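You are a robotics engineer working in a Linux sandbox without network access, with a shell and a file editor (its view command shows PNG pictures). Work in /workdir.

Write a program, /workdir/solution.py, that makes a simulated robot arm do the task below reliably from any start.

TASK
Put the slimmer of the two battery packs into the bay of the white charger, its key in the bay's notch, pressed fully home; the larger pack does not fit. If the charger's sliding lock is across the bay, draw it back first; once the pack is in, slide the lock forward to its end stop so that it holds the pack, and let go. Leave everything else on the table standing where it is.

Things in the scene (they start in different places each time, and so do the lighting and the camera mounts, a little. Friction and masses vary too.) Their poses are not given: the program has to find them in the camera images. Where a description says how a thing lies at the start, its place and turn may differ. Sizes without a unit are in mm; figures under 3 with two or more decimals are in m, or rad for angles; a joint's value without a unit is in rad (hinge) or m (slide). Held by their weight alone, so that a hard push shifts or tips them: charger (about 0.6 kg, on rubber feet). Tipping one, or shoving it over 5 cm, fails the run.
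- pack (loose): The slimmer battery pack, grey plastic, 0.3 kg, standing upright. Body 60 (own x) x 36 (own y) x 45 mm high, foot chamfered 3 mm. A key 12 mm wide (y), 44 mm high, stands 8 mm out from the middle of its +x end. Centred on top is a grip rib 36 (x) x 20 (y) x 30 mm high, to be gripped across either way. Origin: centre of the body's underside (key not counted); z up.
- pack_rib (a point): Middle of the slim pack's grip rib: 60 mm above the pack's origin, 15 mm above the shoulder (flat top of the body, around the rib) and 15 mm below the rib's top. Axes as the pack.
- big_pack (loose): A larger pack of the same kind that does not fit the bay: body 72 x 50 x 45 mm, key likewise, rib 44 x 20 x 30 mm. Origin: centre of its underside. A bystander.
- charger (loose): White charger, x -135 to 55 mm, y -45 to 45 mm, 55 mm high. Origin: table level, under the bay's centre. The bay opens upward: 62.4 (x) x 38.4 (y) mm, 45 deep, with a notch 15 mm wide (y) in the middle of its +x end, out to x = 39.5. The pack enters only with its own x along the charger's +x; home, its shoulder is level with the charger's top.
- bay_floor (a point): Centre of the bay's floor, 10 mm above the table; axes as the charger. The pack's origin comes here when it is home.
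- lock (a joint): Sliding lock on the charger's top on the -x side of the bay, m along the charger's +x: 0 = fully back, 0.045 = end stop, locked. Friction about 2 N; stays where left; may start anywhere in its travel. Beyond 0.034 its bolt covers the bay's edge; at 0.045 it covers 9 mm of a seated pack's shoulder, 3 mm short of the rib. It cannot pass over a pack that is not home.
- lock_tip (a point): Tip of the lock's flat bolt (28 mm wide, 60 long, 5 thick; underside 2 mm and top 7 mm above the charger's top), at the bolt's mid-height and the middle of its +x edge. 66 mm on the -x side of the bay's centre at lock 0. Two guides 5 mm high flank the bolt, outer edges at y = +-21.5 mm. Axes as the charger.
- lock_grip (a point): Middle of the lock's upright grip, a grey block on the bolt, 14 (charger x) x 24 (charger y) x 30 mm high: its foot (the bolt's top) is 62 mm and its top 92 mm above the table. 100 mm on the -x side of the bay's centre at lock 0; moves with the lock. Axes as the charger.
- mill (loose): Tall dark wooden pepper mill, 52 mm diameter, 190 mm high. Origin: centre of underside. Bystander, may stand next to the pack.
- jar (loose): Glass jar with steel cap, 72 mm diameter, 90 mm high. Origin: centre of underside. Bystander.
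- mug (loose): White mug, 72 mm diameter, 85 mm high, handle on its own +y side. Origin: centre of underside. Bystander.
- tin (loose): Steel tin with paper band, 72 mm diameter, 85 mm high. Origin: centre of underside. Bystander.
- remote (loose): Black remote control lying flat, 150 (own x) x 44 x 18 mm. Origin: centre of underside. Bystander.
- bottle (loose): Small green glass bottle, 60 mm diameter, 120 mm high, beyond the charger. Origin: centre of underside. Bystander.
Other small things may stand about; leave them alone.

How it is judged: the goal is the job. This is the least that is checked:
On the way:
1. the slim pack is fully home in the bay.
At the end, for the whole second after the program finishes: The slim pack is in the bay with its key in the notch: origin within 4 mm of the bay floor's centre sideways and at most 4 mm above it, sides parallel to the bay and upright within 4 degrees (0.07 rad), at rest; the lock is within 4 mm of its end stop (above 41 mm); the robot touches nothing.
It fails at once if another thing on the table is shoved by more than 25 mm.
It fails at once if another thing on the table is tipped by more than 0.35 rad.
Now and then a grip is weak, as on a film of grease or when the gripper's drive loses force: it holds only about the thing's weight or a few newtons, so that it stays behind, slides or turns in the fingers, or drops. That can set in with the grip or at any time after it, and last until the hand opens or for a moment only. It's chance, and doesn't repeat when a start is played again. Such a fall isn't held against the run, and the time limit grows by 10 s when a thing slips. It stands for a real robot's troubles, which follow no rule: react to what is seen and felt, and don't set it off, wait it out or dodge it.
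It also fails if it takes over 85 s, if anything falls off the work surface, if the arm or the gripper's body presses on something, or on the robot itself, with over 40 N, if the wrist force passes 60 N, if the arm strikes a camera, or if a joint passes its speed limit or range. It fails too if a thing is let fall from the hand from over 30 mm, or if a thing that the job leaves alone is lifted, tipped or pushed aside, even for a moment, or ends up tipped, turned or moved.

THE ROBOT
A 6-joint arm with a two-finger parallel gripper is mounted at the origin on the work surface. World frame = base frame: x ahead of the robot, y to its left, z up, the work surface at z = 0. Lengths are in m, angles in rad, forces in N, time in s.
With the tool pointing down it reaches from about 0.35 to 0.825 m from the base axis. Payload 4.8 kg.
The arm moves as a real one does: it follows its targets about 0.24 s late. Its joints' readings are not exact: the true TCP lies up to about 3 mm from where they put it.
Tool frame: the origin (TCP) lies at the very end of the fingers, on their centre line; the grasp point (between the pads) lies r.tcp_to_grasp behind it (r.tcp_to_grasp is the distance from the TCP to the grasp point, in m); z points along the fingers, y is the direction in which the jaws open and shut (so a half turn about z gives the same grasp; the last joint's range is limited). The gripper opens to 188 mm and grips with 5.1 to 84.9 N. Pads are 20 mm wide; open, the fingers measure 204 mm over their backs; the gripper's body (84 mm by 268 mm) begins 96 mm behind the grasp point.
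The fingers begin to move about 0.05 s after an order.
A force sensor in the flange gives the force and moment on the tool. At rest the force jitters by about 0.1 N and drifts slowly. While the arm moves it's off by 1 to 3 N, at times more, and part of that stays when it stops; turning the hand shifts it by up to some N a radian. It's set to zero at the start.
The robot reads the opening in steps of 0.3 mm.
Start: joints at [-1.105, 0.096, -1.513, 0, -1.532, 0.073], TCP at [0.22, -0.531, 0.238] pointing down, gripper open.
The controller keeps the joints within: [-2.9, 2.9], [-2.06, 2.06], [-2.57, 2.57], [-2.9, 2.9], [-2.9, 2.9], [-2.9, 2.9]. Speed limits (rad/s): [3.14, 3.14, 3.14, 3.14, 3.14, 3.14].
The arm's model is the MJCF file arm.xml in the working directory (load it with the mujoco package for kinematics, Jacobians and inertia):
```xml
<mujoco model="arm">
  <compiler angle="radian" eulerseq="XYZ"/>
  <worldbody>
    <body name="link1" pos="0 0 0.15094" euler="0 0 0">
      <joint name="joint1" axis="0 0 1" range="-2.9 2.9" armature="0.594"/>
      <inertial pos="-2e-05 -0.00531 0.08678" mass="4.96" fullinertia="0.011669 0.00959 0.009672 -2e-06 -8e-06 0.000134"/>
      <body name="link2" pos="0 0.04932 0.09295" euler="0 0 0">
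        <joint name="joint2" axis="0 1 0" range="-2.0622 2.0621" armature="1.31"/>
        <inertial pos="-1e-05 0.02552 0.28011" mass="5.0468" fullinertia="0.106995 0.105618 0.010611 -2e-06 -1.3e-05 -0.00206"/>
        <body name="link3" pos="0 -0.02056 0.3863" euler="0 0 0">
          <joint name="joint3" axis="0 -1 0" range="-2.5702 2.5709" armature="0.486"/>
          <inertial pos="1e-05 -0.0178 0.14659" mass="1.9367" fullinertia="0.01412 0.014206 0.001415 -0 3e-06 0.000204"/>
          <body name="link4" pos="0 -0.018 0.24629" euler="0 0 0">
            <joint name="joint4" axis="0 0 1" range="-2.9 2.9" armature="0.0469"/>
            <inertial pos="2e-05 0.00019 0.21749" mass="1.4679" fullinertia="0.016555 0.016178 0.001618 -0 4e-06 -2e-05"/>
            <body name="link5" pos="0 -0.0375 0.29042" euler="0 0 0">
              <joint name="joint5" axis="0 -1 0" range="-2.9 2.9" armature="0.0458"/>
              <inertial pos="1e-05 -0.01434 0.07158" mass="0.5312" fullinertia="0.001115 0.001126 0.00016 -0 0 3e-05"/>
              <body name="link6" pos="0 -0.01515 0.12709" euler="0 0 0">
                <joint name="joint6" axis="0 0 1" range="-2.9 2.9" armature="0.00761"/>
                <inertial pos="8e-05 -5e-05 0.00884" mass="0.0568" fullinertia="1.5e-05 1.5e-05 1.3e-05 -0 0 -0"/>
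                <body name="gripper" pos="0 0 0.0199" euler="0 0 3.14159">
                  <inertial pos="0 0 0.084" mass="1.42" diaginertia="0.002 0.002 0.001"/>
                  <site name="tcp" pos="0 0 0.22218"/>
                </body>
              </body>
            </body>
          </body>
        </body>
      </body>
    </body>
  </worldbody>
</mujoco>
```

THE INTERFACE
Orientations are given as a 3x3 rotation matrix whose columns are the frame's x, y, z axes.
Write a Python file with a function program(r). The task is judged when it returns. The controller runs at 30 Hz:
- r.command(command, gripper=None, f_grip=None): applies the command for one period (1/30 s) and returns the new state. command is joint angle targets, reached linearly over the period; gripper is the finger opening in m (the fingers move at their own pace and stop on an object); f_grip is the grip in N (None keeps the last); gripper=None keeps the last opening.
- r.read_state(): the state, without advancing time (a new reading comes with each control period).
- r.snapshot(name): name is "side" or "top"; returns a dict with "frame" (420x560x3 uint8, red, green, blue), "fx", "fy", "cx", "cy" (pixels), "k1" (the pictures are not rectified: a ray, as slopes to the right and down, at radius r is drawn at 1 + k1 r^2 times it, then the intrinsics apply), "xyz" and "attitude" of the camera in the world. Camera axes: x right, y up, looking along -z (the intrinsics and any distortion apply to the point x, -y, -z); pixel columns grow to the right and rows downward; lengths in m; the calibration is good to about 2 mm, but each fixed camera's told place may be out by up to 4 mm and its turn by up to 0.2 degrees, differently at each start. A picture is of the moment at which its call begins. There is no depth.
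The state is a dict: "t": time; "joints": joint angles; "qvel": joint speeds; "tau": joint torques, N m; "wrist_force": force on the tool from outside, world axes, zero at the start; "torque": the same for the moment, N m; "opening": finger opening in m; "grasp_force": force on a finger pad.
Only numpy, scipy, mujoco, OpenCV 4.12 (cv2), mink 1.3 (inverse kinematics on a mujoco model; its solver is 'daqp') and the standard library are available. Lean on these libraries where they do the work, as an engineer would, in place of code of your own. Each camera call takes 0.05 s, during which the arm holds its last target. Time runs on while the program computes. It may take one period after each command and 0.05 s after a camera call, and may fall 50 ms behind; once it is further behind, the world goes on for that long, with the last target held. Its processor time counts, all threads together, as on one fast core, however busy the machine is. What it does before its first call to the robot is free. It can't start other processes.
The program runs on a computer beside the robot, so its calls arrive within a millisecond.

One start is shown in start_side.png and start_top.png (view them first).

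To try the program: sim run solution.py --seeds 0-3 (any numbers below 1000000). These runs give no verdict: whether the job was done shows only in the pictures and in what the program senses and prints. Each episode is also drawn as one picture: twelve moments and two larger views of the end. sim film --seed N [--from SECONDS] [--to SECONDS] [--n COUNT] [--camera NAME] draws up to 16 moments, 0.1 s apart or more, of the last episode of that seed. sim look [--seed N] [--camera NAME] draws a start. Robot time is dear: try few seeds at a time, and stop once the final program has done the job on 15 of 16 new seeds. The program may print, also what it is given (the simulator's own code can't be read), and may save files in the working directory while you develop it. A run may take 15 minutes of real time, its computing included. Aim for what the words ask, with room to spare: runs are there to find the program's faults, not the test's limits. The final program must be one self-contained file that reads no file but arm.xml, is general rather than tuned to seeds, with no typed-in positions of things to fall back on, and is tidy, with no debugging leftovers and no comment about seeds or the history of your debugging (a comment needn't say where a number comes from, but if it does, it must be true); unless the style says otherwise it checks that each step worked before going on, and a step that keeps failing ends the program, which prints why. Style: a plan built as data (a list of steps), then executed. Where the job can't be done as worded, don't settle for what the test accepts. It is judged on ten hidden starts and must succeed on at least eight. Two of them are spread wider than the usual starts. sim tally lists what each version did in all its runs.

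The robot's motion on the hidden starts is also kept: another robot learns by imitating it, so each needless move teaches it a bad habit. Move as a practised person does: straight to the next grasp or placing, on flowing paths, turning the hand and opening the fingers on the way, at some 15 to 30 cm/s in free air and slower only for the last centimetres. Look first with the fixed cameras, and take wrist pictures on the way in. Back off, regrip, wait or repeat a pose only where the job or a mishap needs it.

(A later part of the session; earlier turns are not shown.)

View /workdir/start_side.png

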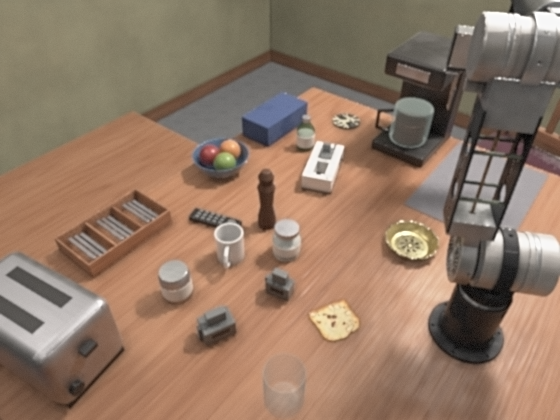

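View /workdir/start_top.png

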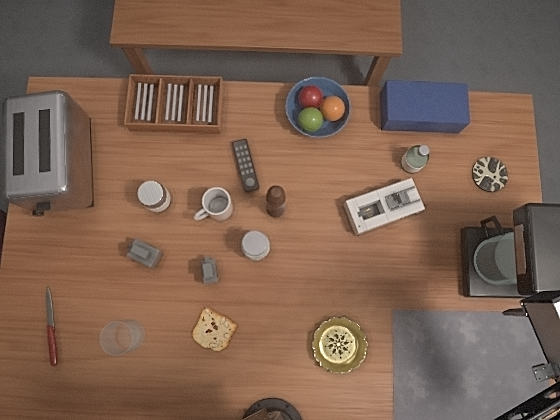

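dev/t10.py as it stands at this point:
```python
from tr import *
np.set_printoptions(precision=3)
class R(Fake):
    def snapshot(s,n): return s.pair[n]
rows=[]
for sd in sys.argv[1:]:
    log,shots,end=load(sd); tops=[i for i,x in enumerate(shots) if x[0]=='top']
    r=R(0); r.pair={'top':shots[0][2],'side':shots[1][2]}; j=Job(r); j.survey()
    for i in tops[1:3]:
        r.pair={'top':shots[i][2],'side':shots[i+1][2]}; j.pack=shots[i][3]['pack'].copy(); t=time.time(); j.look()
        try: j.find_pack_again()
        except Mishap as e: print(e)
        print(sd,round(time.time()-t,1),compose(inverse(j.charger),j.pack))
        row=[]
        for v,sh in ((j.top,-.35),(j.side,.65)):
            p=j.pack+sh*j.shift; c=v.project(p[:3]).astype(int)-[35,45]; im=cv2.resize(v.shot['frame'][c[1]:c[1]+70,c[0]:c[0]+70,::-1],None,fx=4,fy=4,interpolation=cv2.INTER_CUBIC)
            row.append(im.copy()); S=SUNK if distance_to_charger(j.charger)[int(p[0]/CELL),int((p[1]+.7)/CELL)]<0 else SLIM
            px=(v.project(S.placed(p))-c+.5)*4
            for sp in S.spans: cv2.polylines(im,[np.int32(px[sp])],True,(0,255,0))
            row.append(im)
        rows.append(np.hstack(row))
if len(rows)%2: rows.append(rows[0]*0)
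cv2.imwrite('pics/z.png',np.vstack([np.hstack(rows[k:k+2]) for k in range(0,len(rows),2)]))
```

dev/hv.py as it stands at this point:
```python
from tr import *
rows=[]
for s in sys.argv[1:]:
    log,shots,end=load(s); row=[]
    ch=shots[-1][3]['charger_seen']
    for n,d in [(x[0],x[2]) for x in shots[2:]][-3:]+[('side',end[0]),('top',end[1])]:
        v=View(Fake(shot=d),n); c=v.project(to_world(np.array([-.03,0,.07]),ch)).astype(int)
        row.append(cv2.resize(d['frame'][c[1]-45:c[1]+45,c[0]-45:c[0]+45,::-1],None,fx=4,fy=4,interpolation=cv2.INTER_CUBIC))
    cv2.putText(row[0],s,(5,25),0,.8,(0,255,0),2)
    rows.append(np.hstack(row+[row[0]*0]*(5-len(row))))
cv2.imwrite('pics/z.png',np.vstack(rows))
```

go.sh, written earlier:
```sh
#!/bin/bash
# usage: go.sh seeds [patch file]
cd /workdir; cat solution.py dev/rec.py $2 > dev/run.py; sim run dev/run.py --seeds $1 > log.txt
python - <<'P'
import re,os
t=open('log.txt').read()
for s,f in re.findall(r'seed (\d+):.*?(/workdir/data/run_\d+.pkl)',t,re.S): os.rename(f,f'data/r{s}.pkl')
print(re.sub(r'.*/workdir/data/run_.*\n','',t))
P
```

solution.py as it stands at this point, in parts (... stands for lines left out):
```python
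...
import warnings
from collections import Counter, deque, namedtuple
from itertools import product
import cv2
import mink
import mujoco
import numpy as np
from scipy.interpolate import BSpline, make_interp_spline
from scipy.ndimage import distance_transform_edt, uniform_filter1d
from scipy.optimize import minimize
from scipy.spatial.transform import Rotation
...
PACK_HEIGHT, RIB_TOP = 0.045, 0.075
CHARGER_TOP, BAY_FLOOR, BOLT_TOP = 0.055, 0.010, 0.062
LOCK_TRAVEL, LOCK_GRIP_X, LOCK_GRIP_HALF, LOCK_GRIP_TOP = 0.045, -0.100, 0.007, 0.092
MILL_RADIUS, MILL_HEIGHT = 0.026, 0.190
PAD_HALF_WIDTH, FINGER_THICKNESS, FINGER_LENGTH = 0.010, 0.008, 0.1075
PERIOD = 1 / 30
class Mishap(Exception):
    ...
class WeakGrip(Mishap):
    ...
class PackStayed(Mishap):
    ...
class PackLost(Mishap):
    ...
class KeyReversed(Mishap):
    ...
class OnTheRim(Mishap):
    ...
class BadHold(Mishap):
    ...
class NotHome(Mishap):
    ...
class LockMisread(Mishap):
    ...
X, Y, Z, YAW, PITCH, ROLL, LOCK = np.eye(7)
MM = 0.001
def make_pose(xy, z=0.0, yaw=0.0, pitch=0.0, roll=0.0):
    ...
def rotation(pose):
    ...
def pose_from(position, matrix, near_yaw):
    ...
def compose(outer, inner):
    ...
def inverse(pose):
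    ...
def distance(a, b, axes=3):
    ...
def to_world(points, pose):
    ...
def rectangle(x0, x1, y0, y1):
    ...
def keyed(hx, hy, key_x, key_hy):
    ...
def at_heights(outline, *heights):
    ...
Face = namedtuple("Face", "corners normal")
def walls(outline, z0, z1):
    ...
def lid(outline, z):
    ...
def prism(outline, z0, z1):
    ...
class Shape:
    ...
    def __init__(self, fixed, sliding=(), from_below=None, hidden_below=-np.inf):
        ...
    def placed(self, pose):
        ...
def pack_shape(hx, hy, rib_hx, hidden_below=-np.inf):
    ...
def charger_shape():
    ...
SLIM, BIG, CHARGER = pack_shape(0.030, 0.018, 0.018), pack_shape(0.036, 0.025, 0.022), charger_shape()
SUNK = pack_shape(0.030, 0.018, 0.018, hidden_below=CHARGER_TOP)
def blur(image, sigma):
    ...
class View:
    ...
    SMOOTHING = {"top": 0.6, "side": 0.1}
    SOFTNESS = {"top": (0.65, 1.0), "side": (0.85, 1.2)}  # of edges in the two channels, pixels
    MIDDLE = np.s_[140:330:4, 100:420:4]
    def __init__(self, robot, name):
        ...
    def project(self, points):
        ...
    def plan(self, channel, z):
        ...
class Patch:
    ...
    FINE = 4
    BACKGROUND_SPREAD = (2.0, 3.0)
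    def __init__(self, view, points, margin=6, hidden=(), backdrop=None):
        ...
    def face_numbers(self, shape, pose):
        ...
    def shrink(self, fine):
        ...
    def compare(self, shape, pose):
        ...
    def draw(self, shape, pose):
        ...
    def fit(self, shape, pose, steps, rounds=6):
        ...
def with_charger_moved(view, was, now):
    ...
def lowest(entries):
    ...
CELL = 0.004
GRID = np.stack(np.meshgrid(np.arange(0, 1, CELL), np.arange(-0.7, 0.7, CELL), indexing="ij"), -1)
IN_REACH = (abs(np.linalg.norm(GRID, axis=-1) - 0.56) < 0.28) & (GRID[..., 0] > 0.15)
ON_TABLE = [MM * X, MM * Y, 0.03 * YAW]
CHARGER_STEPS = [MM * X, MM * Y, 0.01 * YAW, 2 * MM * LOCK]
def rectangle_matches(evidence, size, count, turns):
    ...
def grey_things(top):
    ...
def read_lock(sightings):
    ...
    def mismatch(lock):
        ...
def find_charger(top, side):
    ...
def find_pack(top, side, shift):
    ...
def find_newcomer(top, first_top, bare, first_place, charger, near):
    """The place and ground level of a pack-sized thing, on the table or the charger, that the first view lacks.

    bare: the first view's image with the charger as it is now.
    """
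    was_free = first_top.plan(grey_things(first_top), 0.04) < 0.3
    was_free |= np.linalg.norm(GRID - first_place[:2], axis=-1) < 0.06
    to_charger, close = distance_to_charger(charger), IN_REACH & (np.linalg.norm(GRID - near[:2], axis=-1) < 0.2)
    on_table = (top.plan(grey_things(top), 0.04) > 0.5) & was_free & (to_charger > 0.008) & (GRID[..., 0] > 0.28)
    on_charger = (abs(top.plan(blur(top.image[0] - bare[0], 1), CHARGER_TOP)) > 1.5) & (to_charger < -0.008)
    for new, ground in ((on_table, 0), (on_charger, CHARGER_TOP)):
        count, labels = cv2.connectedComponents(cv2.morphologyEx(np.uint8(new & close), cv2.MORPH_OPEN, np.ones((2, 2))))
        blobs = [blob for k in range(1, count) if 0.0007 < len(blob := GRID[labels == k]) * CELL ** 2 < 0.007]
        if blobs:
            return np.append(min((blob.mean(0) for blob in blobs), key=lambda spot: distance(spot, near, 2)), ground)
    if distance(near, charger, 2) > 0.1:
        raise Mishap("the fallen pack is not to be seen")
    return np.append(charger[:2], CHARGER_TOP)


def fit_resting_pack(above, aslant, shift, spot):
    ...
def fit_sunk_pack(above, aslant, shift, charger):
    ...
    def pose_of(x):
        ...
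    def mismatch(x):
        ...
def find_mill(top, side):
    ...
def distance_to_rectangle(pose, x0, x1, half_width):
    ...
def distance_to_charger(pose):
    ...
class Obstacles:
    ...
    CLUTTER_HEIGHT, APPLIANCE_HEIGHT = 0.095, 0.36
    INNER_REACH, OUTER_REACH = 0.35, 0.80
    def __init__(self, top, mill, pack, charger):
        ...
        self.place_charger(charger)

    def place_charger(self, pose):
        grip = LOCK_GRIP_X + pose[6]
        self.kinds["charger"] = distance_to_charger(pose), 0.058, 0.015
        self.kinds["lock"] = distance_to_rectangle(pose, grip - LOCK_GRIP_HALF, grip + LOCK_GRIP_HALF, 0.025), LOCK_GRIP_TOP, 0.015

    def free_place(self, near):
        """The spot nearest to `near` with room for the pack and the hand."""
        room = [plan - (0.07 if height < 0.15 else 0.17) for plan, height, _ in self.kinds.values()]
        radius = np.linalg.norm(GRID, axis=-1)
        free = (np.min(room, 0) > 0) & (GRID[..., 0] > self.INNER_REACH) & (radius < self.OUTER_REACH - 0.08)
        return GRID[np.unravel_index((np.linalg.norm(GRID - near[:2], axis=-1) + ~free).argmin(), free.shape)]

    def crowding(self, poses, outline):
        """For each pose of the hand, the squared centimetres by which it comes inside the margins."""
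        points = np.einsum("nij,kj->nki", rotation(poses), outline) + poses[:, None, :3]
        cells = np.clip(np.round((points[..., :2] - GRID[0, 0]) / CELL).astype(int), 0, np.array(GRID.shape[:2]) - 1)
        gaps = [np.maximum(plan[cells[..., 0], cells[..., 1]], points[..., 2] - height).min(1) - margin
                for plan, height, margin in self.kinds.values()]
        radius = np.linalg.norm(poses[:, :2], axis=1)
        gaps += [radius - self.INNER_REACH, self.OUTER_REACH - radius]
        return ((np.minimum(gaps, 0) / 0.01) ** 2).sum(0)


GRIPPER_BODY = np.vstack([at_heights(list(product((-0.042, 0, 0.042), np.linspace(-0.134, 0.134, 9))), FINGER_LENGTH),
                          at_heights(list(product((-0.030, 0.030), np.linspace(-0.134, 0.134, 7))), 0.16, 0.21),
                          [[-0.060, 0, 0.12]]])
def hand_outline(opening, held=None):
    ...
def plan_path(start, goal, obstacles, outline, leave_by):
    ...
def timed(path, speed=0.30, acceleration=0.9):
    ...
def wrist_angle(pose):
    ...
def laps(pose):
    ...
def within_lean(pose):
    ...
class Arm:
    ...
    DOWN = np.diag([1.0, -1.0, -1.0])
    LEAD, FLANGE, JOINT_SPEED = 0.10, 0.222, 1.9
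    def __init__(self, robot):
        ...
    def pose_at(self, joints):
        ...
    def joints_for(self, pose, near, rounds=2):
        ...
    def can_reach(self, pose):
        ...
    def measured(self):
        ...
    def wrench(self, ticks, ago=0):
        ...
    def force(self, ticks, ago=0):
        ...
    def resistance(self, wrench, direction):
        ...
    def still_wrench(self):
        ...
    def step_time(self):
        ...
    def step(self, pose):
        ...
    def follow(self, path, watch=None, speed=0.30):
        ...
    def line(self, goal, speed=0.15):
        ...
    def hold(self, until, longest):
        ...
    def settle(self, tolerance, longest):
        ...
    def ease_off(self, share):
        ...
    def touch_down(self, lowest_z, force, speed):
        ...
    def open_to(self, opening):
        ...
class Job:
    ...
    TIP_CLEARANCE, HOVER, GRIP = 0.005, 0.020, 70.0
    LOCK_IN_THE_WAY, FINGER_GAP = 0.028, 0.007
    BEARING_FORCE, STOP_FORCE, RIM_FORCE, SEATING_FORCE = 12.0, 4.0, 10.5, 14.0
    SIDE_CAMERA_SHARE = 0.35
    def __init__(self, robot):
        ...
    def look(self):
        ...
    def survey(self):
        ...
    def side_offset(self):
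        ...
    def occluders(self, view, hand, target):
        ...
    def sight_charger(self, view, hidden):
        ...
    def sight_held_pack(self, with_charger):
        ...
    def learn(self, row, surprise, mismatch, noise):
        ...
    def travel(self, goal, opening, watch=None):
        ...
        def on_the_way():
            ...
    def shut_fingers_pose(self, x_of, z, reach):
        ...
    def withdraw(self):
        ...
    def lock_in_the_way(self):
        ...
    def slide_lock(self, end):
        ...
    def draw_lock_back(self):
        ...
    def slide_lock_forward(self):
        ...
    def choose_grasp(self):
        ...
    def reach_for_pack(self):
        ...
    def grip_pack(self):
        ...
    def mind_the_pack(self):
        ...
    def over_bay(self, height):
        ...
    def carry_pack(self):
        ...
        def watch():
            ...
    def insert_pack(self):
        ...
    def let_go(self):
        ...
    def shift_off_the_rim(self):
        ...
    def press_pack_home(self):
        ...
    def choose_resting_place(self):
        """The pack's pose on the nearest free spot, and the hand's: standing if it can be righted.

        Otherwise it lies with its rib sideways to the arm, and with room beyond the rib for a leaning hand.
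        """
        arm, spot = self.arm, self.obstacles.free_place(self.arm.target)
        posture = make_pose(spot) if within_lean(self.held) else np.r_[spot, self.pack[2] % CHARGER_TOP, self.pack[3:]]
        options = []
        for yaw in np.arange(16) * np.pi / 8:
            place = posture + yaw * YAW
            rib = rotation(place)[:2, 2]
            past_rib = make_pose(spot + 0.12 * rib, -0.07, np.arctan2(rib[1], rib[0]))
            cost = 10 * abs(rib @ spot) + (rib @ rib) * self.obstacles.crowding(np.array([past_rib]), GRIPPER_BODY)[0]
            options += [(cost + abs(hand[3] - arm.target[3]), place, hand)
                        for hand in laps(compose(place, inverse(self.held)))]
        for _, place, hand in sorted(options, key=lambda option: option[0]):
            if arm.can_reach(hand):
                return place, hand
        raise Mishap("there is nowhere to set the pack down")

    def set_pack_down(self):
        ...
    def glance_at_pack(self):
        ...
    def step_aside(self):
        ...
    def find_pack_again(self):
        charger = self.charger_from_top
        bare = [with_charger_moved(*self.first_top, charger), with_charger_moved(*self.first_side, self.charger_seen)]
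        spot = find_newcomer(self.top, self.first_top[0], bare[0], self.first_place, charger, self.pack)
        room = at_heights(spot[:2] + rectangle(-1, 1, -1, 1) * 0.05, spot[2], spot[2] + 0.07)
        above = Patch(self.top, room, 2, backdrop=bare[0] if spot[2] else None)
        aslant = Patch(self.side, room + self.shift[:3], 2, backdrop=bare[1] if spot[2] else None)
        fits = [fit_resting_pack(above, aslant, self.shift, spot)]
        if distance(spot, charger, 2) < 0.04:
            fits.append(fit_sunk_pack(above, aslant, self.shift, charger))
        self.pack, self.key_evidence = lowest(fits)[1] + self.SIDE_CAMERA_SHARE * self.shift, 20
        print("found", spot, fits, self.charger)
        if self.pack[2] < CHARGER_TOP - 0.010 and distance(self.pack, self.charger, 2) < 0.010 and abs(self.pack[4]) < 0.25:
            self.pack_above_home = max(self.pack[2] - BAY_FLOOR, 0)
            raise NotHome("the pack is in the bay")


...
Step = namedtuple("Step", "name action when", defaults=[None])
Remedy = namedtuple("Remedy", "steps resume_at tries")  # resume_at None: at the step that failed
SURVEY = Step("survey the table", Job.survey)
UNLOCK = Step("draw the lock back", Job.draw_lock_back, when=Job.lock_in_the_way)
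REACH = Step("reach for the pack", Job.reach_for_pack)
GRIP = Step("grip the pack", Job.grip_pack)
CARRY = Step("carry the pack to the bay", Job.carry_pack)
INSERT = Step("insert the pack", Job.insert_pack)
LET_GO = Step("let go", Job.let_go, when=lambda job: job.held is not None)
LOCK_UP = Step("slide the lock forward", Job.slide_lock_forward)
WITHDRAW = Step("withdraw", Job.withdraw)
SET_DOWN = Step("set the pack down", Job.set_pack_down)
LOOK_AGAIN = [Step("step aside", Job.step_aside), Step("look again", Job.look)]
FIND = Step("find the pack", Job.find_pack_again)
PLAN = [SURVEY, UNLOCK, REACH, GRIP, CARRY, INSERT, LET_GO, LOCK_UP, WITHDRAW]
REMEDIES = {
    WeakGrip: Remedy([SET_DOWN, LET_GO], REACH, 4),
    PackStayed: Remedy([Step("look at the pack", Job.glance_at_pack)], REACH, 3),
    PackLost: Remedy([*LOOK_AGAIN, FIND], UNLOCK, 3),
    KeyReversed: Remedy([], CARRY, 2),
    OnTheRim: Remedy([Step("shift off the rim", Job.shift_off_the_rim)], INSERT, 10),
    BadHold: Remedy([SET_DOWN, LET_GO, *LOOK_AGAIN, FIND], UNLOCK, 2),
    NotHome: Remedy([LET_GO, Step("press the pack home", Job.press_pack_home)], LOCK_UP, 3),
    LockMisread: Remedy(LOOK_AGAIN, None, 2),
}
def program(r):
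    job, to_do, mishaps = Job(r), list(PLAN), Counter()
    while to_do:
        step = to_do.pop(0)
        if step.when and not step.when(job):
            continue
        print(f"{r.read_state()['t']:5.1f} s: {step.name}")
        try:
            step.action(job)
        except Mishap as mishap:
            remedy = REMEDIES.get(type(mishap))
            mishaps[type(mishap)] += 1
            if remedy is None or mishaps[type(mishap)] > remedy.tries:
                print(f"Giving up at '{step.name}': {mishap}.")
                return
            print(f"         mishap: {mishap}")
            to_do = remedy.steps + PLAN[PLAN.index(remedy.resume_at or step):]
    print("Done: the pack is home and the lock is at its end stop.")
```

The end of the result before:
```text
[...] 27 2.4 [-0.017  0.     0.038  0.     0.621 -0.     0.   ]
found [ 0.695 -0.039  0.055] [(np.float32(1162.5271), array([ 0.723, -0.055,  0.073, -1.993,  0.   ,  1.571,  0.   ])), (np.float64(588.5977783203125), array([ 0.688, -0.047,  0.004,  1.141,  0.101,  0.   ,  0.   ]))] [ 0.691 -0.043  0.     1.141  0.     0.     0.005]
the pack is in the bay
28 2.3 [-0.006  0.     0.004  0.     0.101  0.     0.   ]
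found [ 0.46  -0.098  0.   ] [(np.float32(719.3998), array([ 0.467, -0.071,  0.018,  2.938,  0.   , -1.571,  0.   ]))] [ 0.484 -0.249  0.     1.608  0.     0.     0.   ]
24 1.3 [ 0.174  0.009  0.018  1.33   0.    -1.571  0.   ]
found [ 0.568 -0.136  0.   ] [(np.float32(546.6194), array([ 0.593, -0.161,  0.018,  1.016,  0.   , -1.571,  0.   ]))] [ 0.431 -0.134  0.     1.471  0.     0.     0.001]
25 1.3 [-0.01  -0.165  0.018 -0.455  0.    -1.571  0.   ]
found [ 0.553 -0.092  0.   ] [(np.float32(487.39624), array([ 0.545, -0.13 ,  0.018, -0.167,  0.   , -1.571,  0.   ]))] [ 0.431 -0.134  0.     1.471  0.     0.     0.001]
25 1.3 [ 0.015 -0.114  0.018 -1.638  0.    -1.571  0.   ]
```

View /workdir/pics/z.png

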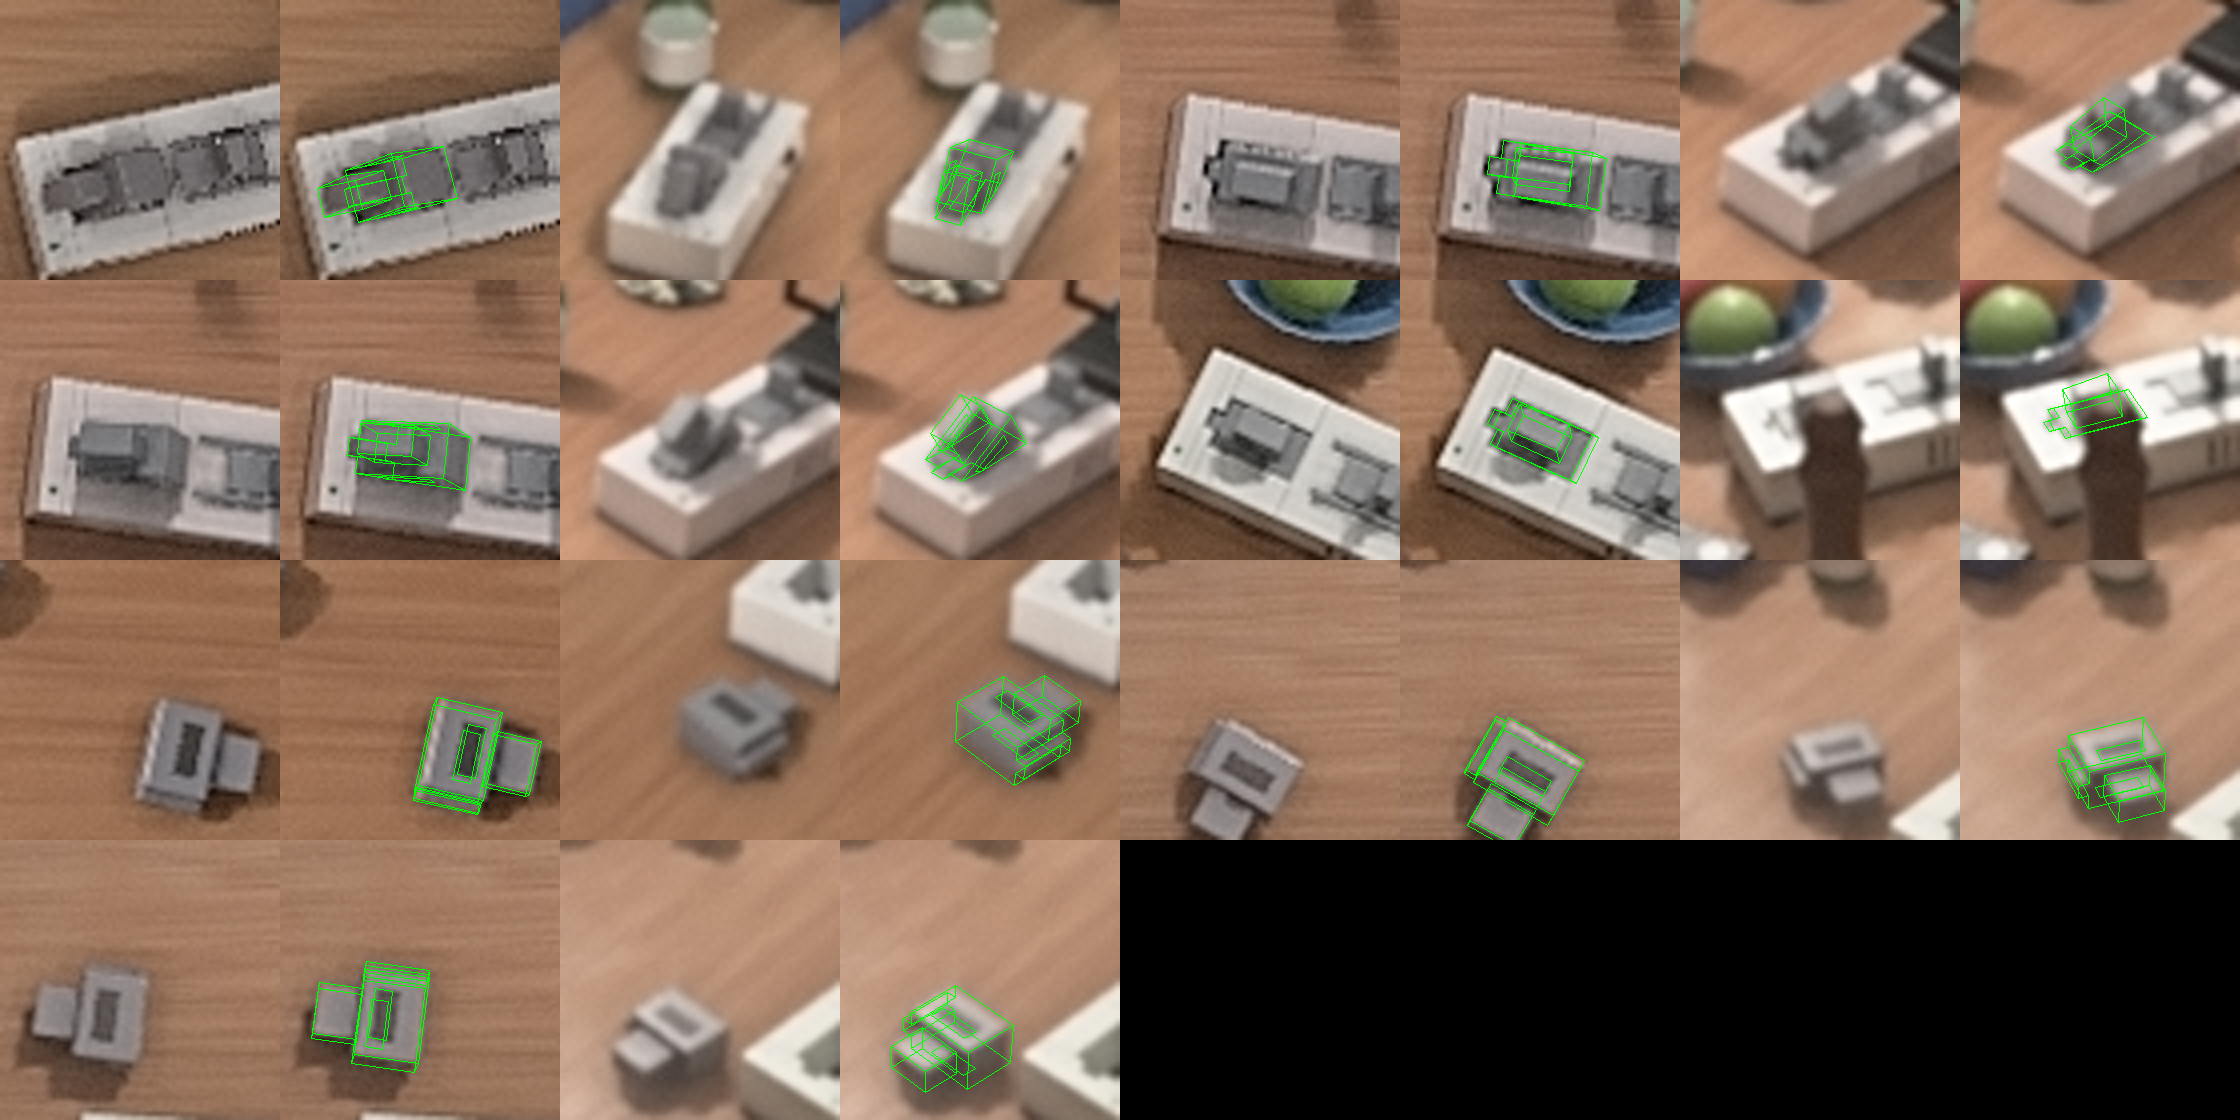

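```bash
cd /workdir && export OMP_NUM_THREADS=1 && python - <<'E'
s=open('solution.py').read()
def rep(a,b,n=1):
    global s
    assert s.count(a)==n,(s.count(a),a); s=s.replace(a,b)
rep('''        if self.pack[2] < CHARGER_TOP - 0.010 and distance(self.pack, self.charger, 2) < 0.010 and abs(self.pack[4]) < 0.25:
            self.pack_above_home = max(self.pack[2] - BAY_FLOOR, 0)
''','''        if distance(self.pack, self.charger + BAY_FLOOR * Z) < 0.018:
            self.pack_above_home = 0.018
''')
rep('print("found", spot, fits, self.charger)','print("found", self.pack, self.charger)')
rep('''                print(f"Giving up at '{step.name}': {mishap}.")
''','''                print(f"Giving up at '{step.name}': {mishap}.")
                if job.leave_by is not None:
                    job.withdraw()
''')
open('solution.py','w').write(s)
E
echo 1 0.01 0.135 > dev/k; dev/go.sh 26 dev/p_drop.py; dev/go.sh 27 dev/p_drop.py; dev/go.sh 28 dev/p_home2.py; echo 0 0.03 > dev/k; dev/go.sh 23 dev/p_drop.py
```

```text
seed 26: ran (34.09 s, 3.02 s of it while the program computed)
  peaks (forces smoothed over 0.04 s; joint_speed as a share of its limit): {'wrist_N': 23.3, 'joint_speed': 0.38}
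  printed:
      0.0 s: survey the table
      0.6 s: reach for the pack
      4.0 s: grip the pack
      4.2 s: carry the pack to the bay
      seen [ 3.26 -3.  ] [2.52 2.7  2.88] 192.58835
      seen [ 3.04 -1.62] [1.66 2.47 2.63] 235.8917
    inject drop [ 0.55 -0.2   0.13]
      seen [ 2.14 -0.7 ] [1.27 2.4  2.49] 298.98938
      7.0 s: insert the pack
             mishap: the pack was dropped
      7.0 s: step aside
      9.8 s: look again
     10.3 s: find the pack
    found [ 0.56 -0.22  0.04  1.81  1.12 -0.    0.  ] [ 0.55 -0.2   0.    1.81  0.    0.    0.03]
     12.4 s: draw the lock back
    lock 11.574514259482356 True
     15.7 s: reach for the pack
     18.2 s: grip the pack
     18.4 s: carry the pack to the bay
      seen [-2.57 -1.89] [2.8  3.54 3.48] 20.004427
     21.7 s: insert the pack
             mishap: the pack has met the rim
     22.8 s: shift off the rim
    overhang [1.36 0.6 ] nudge [-4.82 -1.34]
     24.0 s: insert the pack
    inserted [-0.17  1.4  16.04] [ 2.03  3.88 13.27]
             mishap: the pack stopped 16 mm above the floor
     25.8 s: let go
     26.0 s: press the pack home
     28.8 s: slide the lock forward
    lock -0.09939074367788098 True
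     32.0 s: withdraw
    Done: the pack is home and the lock is at its end stop.
    end 32.7
seed 26 drawn, picture: /workdir/pics/film_88_26.png
1 run

seed 27: ran (28.77 s, 4.39 s of it while the program computed)
  peaks (forces smoothed over 0.04 s; joint_speed as a share of its limit): {'wrist_N': 34.9, 'joint_speed': 0.51}
  printed:
      0.0 s: survey the table
      0.6 s: reach for the pack
      4.4 s: grip the pack
      4.7 s: carry the pack to the bay
      seen [-1.42 -0.02] [2.56 2.93 2.89] 75.28172
      seen [-2.66  8.07] [1.9  1.72 1.74] 128.87672
    inject drop [ 0.49 -0.31  0.13]
      seen [-3.67  7.6 ] [1.23 1.48 1.47] 181.29861
      8.3 s: insert the pack
             mishap: the pack was dropped
      8.4 s: step aside
     10.8 s: look again
     11.2 s: find the pack
    found [ 0.53 -0.33  0.03 -2.42 -1.57  0.    0.  ] [ 0.49 -0.31  0.    1.43  0.    0.    0.03]
     12.3 s: reach for the pack
             mishap: the fingers came down on something
     14.1 s: step aside
     16.9 s: look again
     17.2 s: find the pack
    found [ 0.53 -0.33  0.03 -2.49 -1.57  0.    0.  ] [ 0.49 -0.31  0.    1.43  0.    0.    0.03]
     18.2 s: reach for the pack
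             mishap: the fingers came down on something
     19.9 s: step aside
     22.5 s: look again
     22.9 s: find the pack
    found [ 0.54 -0.34  0.03 -2.46 -1.57  0.    0.  ] [ 0.49 -0.31  0.    1.43  0.    0.    0.03]
     23.8 s: reach for the pack
     26.3 s: grip the pack
    Giving up at 'grip the pack': the fingers shut to 3 mm, which is not the rib.
    end 27.4
seed 27 drawn, picture: /workdir/pics/film_89_27.png
1 run

seed 28: ran (25.1 s, 2.75 s of it while the program computed)
  peaks (forces smoothed over 0.04 s; joint_speed as a share of its limit): {'wrist_N': 19.85, 'joint_speed': 0.62}
  printed:
      0.0 s: survey the table
      0.6 s: reach for the pack
      4.0 s: grip the pack
      4.2 s: carry the pack to the bay
      seen [-1.22  0.63] [2.33 2.58 2.82] 72.350494
      seen [-1.83 -2.15] [2.02 1.48 1.77] 109.733185
      seen [-3.52 -0.46] [1.41 1.21 1.4 ] 134.39941
      7.3 s: insert the pack
    inserted [ 0.24 -0.28  0.73] [-1.32 -5.27 15.01]
      9.6 s: let go
      9.8 s: slide the lock forward
             mishap: injected
      9.8 s: step aside
     13.3 s: look again
     13.8 s: find the pack
    found [ 0.69 -0.04 -0.01  1.15  0.05  0.    0.  ] [ 0.69 -0.04  0.    1.15  0.    0.    0.01]
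             mishap: the pack is in the bay
     15.6 s: press the pack home
     19.8 s: slide the lock forward
    lock 0.908808902571799 True
     23.0 s: withdraw
    Done: the pack is home and the lock is at its end stop.
    end 23.7
seed 28 drawn, picture: /workdir/pics/film_90_28.png
1 run

seed 23: ran (32.24 s, 4.54 s of it while the program computed)
  peaks (forces smoothed over 0.04 s; joint_speed as a share of its limit): {'wrist_N': 6.13, 'joint_speed': 0.53}
  printed:
      0.0 s: survey the table
      0.7 s: reach for the pack
      3.6 s: grip the pack
      3.9 s: carry the pack to the bay
    inject drop [ 0.54 -0.08  0.17]
             mishap: the grip fell to 0 N
      5.0 s: set the pack down
             mishap: the pack was dropped
      5.1 s: step aside
      7.8 s: look again
      8.2 s: find the pack
    found [ 0.5  -0.07  0.02  1.11  0.   -1.57  0.  ] [ 0.53 -0.19  0.    1.21  0.    0.    0.02]
      9.2 s: reach for the pack
     12.2 s: grip the pack
     12.4 s: carry the pack to the bay
             mishap: the pack cannot be brought to the bay as it is held
     12.4 s: set the pack down
     14.6 s: let go
     14.7 s: step aside
     17.6 s: look again
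     18.1 s: find the pack
    found [ 0.45 -0.06  0.02  1.89  0.   -1.57  0.  ] [ 0.53 -0.19  0.    1.21  0.    0.    0.02]
     19.1 s: reach for the pack
     21.2 s: grip the pack
     21.5 s: carry the pack to the bay
             mishap: the pack cannot be brought to the bay as it is held
     21.5 s: set the pack down
     23.5 s: let go
     23.7 s: step aside
     26.4 s: look again
     26.8 s: find the pack
    found [ 0.39 -0.08  0.02  2.3   0.   -1.57  0.  ] [ 0.53 -0.19  0.    1.21  0.    0.    0.02]
     27.8 s: reach for the pack
     29.9 s: grip the pack
     30.1 s: carry the pack to the bay
    Giving up at 'carry the pack to the bay': the pack cannot be brought to the bay as it is held.
    end 30.8
seed 23 drawn, picture: /workdir/pics/film_91_23.png
1 run
```

```bash
cd /workdir && export OMP_NUM_THREADS=1 && python dev/t10.py 27; cp pics/z.png pics/y.png; python dev/hv.py 26 28
```

View /workdir/pics/y.png

View /workdir/pics/z.png

```text
found [ 0.531 -0.328  0.03  -2.42  -1.571  0.     0.   ] [ 0.49  -0.31   0.     1.429  0.     0.     0.027]
27 1.4 [-0.012 -0.043  0.03  -3.849 -1.571  0.     0.   ]
found [ 0.528 -0.334  0.03  -2.485 -1.571  0.     0.   ] [ 0.49  -0.31   0.     1.427  0.     0.     0.027]
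27 1.3 [-0.018 -0.041  0.03  -3.912 -1.571  0.     0.   ]
```

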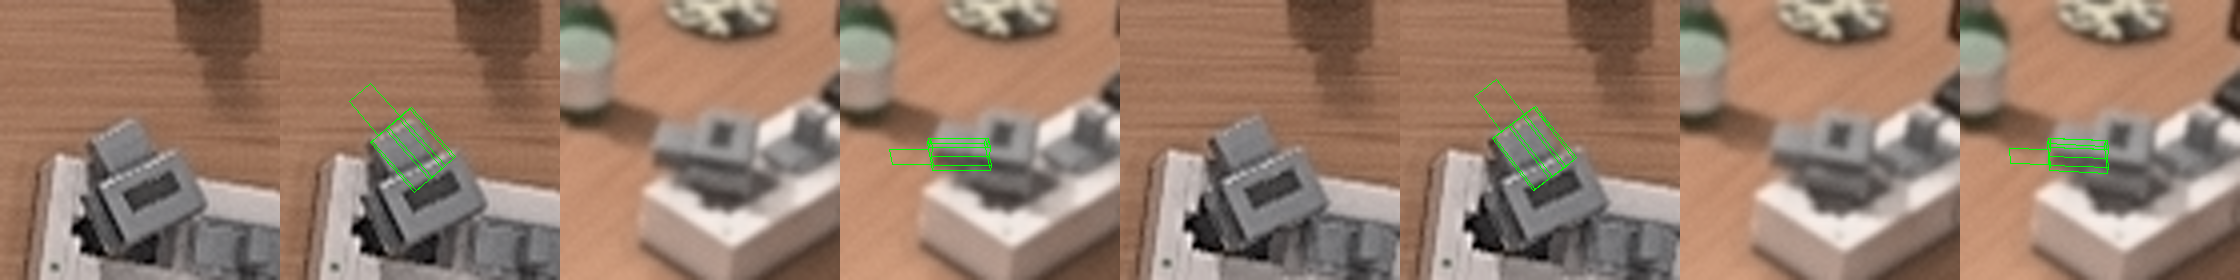

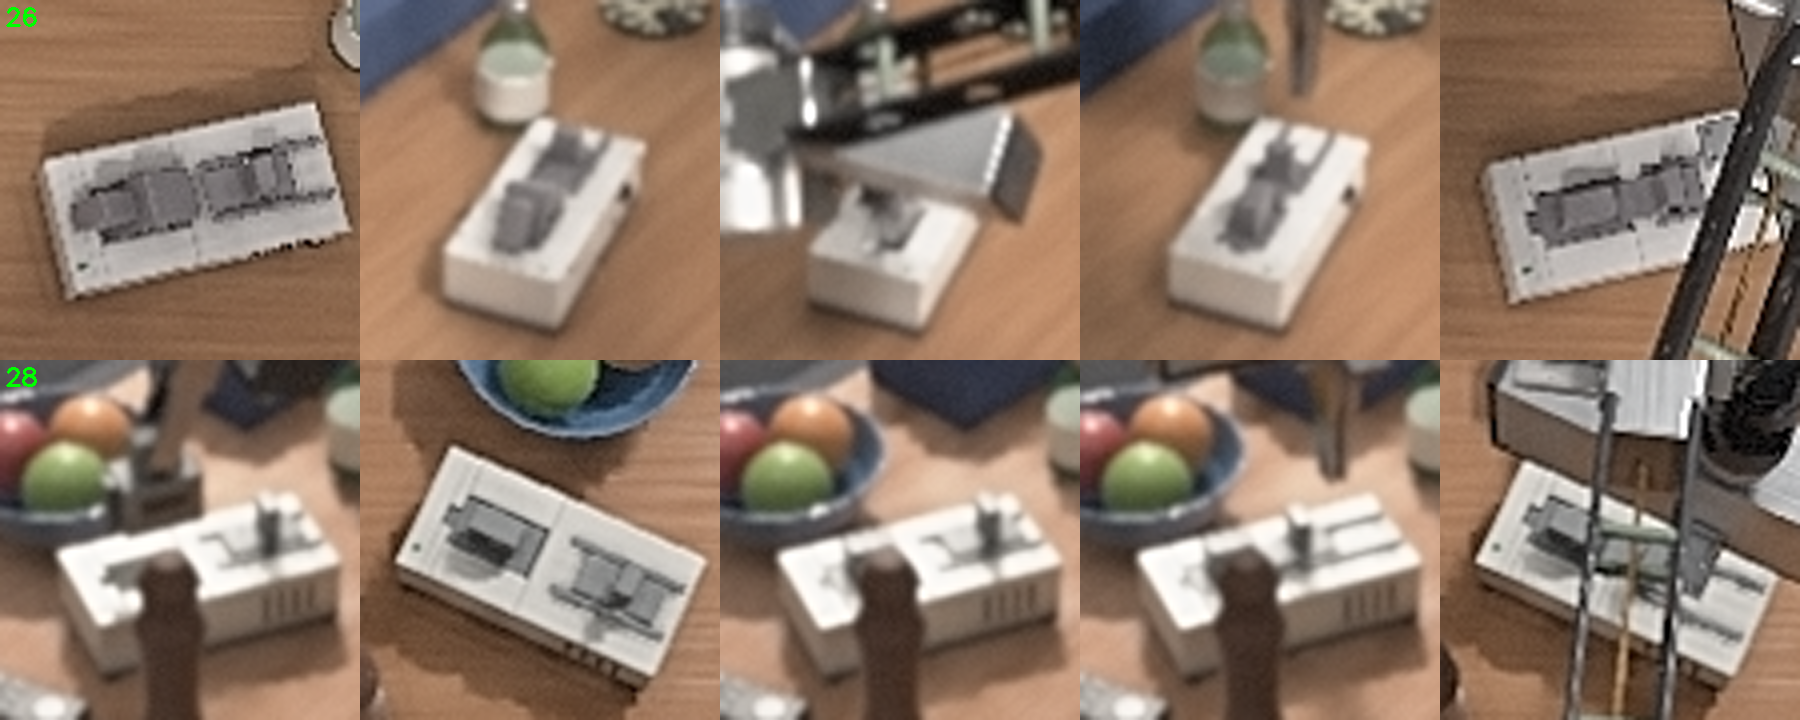

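```bash
cd /workdir && export OMP_NUM_THREADS=1 && python - <<'E'
s=open('solution.py').read()
def rep(a,b,n=1):
    global s
    assert s.count(a)==n,(s.count(a),a); s=s.replace(a,b)
def between(a,b,new):
    global s
    i=s.index(a); j=s.index(b,i); s=s[:i]+new+s[j:]
between("    for new, ground in ((on_table","    if distance(near, charger, 2) > 0.1",'''    new = cv2.morphologyEx(np.uint8((on_table | on_charger) & close), cv2.MORPH_OPEN, np.ones((2, 2)))
    count, labels = cv2.connectedComponents(cv2.morphologyEx(new, cv2.MORPH_CLOSE, np.ones((5, 5))))
    blobs = [labels == k for k in range(1, count) if 0.0007 < np.sum(labels == k) * CELL ** 2 < 0.008]
    if blobs:
        blob = max(blobs, key=np.sum)
        return np.append(GRID[blob].mean(0), CHARGER_TOP * (to_charger[blob].mean() < 0))
''')
between("    def free_place(self, near):","    def crowding",'''    def free_places(self, near):
        """The spots nearest to `near` that have room for the pack and the hand: just enough, more and plenty."""
        room = np.min([plan - (0 if height < 0.15 else 0.10) for plan, height, _ in self.kinds.values()], 0)
        room *= (GRID[..., 0] > self.INNER_REACH) & (np.linalg.norm(GRID, axis=-1) < self.OUTER_REACH - 0.08)
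        return [spots[np.linalg.norm(spots - near[:2], axis=1).argmin()]
                for wanted in (0.07, 0.095, 0.12) if len(spots := GRID[room > wanted])]

''')
rep('''        arm, spot = self.arm, self.obstacles.free_place(self.arm.target)
        posture = make_pose(spot) if within_lean(self.held) else np.r_[spot, self.pack[2] % CHARGER_TOP, self.pack[3:]]
        options = []
        for yaw in np.arange(16) * np.pi / 8:
            place = posture + yaw * YAW
''','''        arm, options = self.arm, []
        posture = 0 * X if within_lean(self.held) else self.pack * (PITCH + ROLL)
        height = -min(SLIM.placed(posture)[:, 2].min(), 0)
        for spot, yaw in product(self.obstacles.free_places(arm.target), np.arange(16) * np.pi / 8):
            place = posture + make_pose(spot, height, yaw)
''')
rep('''            cost = 10 * abs(rib @ spot) + (rib @ rib) * self.obstacles.crowding(np.array([past_rib]), GRIPPER_BODY)[0]
''','''            cost = 30 * max(-rib @ spot, rib @ spot - 0.3, 0) + 5 * distance(place, arm.target, 2)
            cost += (rib @ rib) * self.obstacles.crowding(np.array([past_rib]), GRIPPER_BODY)[0]
''')
rep("on the nearest free spot, and the hand's","on a free spot nearby, and the hand's")
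open('solution.py','w').write(s)
E
python dev/t10.py 27 26 28 24 25 23 >log2.txt; grep -v found log2.txt;  echo 0 0.03 > dev/k; dev/go.sh 23 dev/p_drop.py; echo 1 0.01 0.135 > dev/k;  dev/go.sh 27 dev/p_drop.py
```

```text
27 2.2 [-0.018 -0.001  0.073  0.592  0.     1.571  0.   ]
27 2.2 [-0.004 -0.006  0.055  0.569  0.     0.     0.   ]
26 2.2 [-0.025  0.     0.043  0.     1.117 -0.     0.   ]
the pack is in the bay
28 2.2 [-0.001  0.    -0.006 -0.     0.055  0.     0.   ]
24 1.3 [ 0.174  0.009  0.018 -4.948  0.    -1.571  0.   ]
25 1.3 [-0.01  -0.165  0.018 -0.45   0.    -1.571  0.   ]
25 1.3 [ 0.015 -0.114  0.018 -1.638  0.    -1.571  0.   ]
23 1.3 [ 0.099  0.072  0.018 -0.101  0.    -1.571  0.   ]
23 1.3 [ 0.087  0.126  0.018  0.675  0.    -1.571  0.   ]
seed 23: ran (37.95 s, 5.85 s of it while the program computed)
  peaks (forces smoothed over 0.04 s; joint_speed as a share of its limit): {'wrist_N': 24.93, 'joint_speed': 0.59}
  printed:
      0.0 s: survey the table
      0.7 s: reach for the pack
      3.7 s: grip the pack
      3.9 s: carry the pack to the bay
    inject drop [ 0.54 -0.08  0.17]
             mishap: the grip fell to 0 N
      5.0 s: set the pack down
             mishap: the pack was dropped
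      5.2 s: step aside
      7.8 s: look again
      8.2 s: find the pack
    found [ 0.5  -0.07  0.02  1.11  0.   -1.57  0.  ] [ 0.53 -0.19  0.    1.21  0.    0.    0.02]
      9.2 s: reach for the pack
     12.1 s: grip the pack
     12.3 s: carry the pack to the bay
             mishap: the pack cannot be brought to the bay as it is held
     12.3 s: set the pack down
     14.8 s: let go
     15.0 s: step aside
     18.5 s: look again
     18.9 s: find the pack
    found [ 0.45 -0.06  0.02  2.73  0.    1.57  0.  ] [ 0.53 -0.19  0.    1.21  0.    0.    0.02]
     19.9 s: reach for the pack
             mishap: the fingers came down on something
     22.2 s: step aside
     25.4 s: look again
     25.9 s: find the pack
    found [ 0.42 -0.07  0.02 -0.3   0.   -1.57  0.  ] [ 0.53 -0.19  0.    1.21  0.    0.    0.02]
     26.9 s: reach for the pack
             mishap: the fingers came down on something
     29.1 s: step aside
     32.2 s: look again
     32.6 s: find the pack
    found [ 0.42 -0.07  0.02 -0.31  0.   -1.57  0.  ] [ 0.53 -0.19  0.    1.21  0.    0.    0.02]
     33.6 s: reach for the pack
    Giving up at 'reach for the pack': the fingers came down on something.
    end 36.5
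seed 23 drawn, picture: /workdir/pics/film_92_23.png
1 run

seed 27: ran (32.51 s, 7.59 s of it while the program computed)
  peaks (forces smoothed over 0.04 s; joint_speed as a share of its limit): {'wrist_N': 4.7, 'joint_speed': 0.57}
  printed:
      0.0 s: survey the table
      0.6 s: reach for the pack
      4.4 s: grip the pack
      4.7 s: carry the pack to the bay
      seen [-1.41 -0.02] [2.56 2.93 2.89] 75.14084
      seen [-2.65  8.11] [1.89 1.72 1.73] 128.23083
    inject drop [ 0.49 -0.31  0.13]
      seen [-3.16  7.37] [1.24 1.49 1.48] 183.56319
      8.3 s: insert the pack
             mishap: the pack was dropped
      8.3 s: step aside
     10.8 s: look again
     11.2 s: find the pack
    found [ 0.5  -0.31  0.06  2.16  0.    0.    0.  ] [ 0.49 -0.31  0.    1.43  0.    0.    0.03]
     13.3 s: reach for the pack
     15.4 s: grip the pack
             mishap: the fingers shut to 3 mm, which is not the rib
     15.7 s: step aside
     18.1 s: look again
     18.5 s: find the pack
    found [ 0.5  -0.31  0.06  2.18  0.    0.    0.  ] [ 0.49 -0.31  0.    1.43  0.    0.    0.03]
     20.6 s: reach for the pack
     23.0 s: grip the pack
             mishap: the fingers shut to 3 mm, which is not the rib
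     23.3 s: step aside
     25.7 s: look again
     26.2 s: find the pack
    found [ 0.5  -0.31  0.06  2.14  0.    0.    0.  ] [ 0.49 -0.31  0.    1.43  0.    0.    0.03]
     28.1 s: reach for the pack
     30.1 s: grip the pack
    Giving up at 'grip the pack': the fingers shut to 3 mm, which is not the rib.
    end 31.1
seed 27 drawn, picture: /workdir/pics/film_93_27.png
1 run
```

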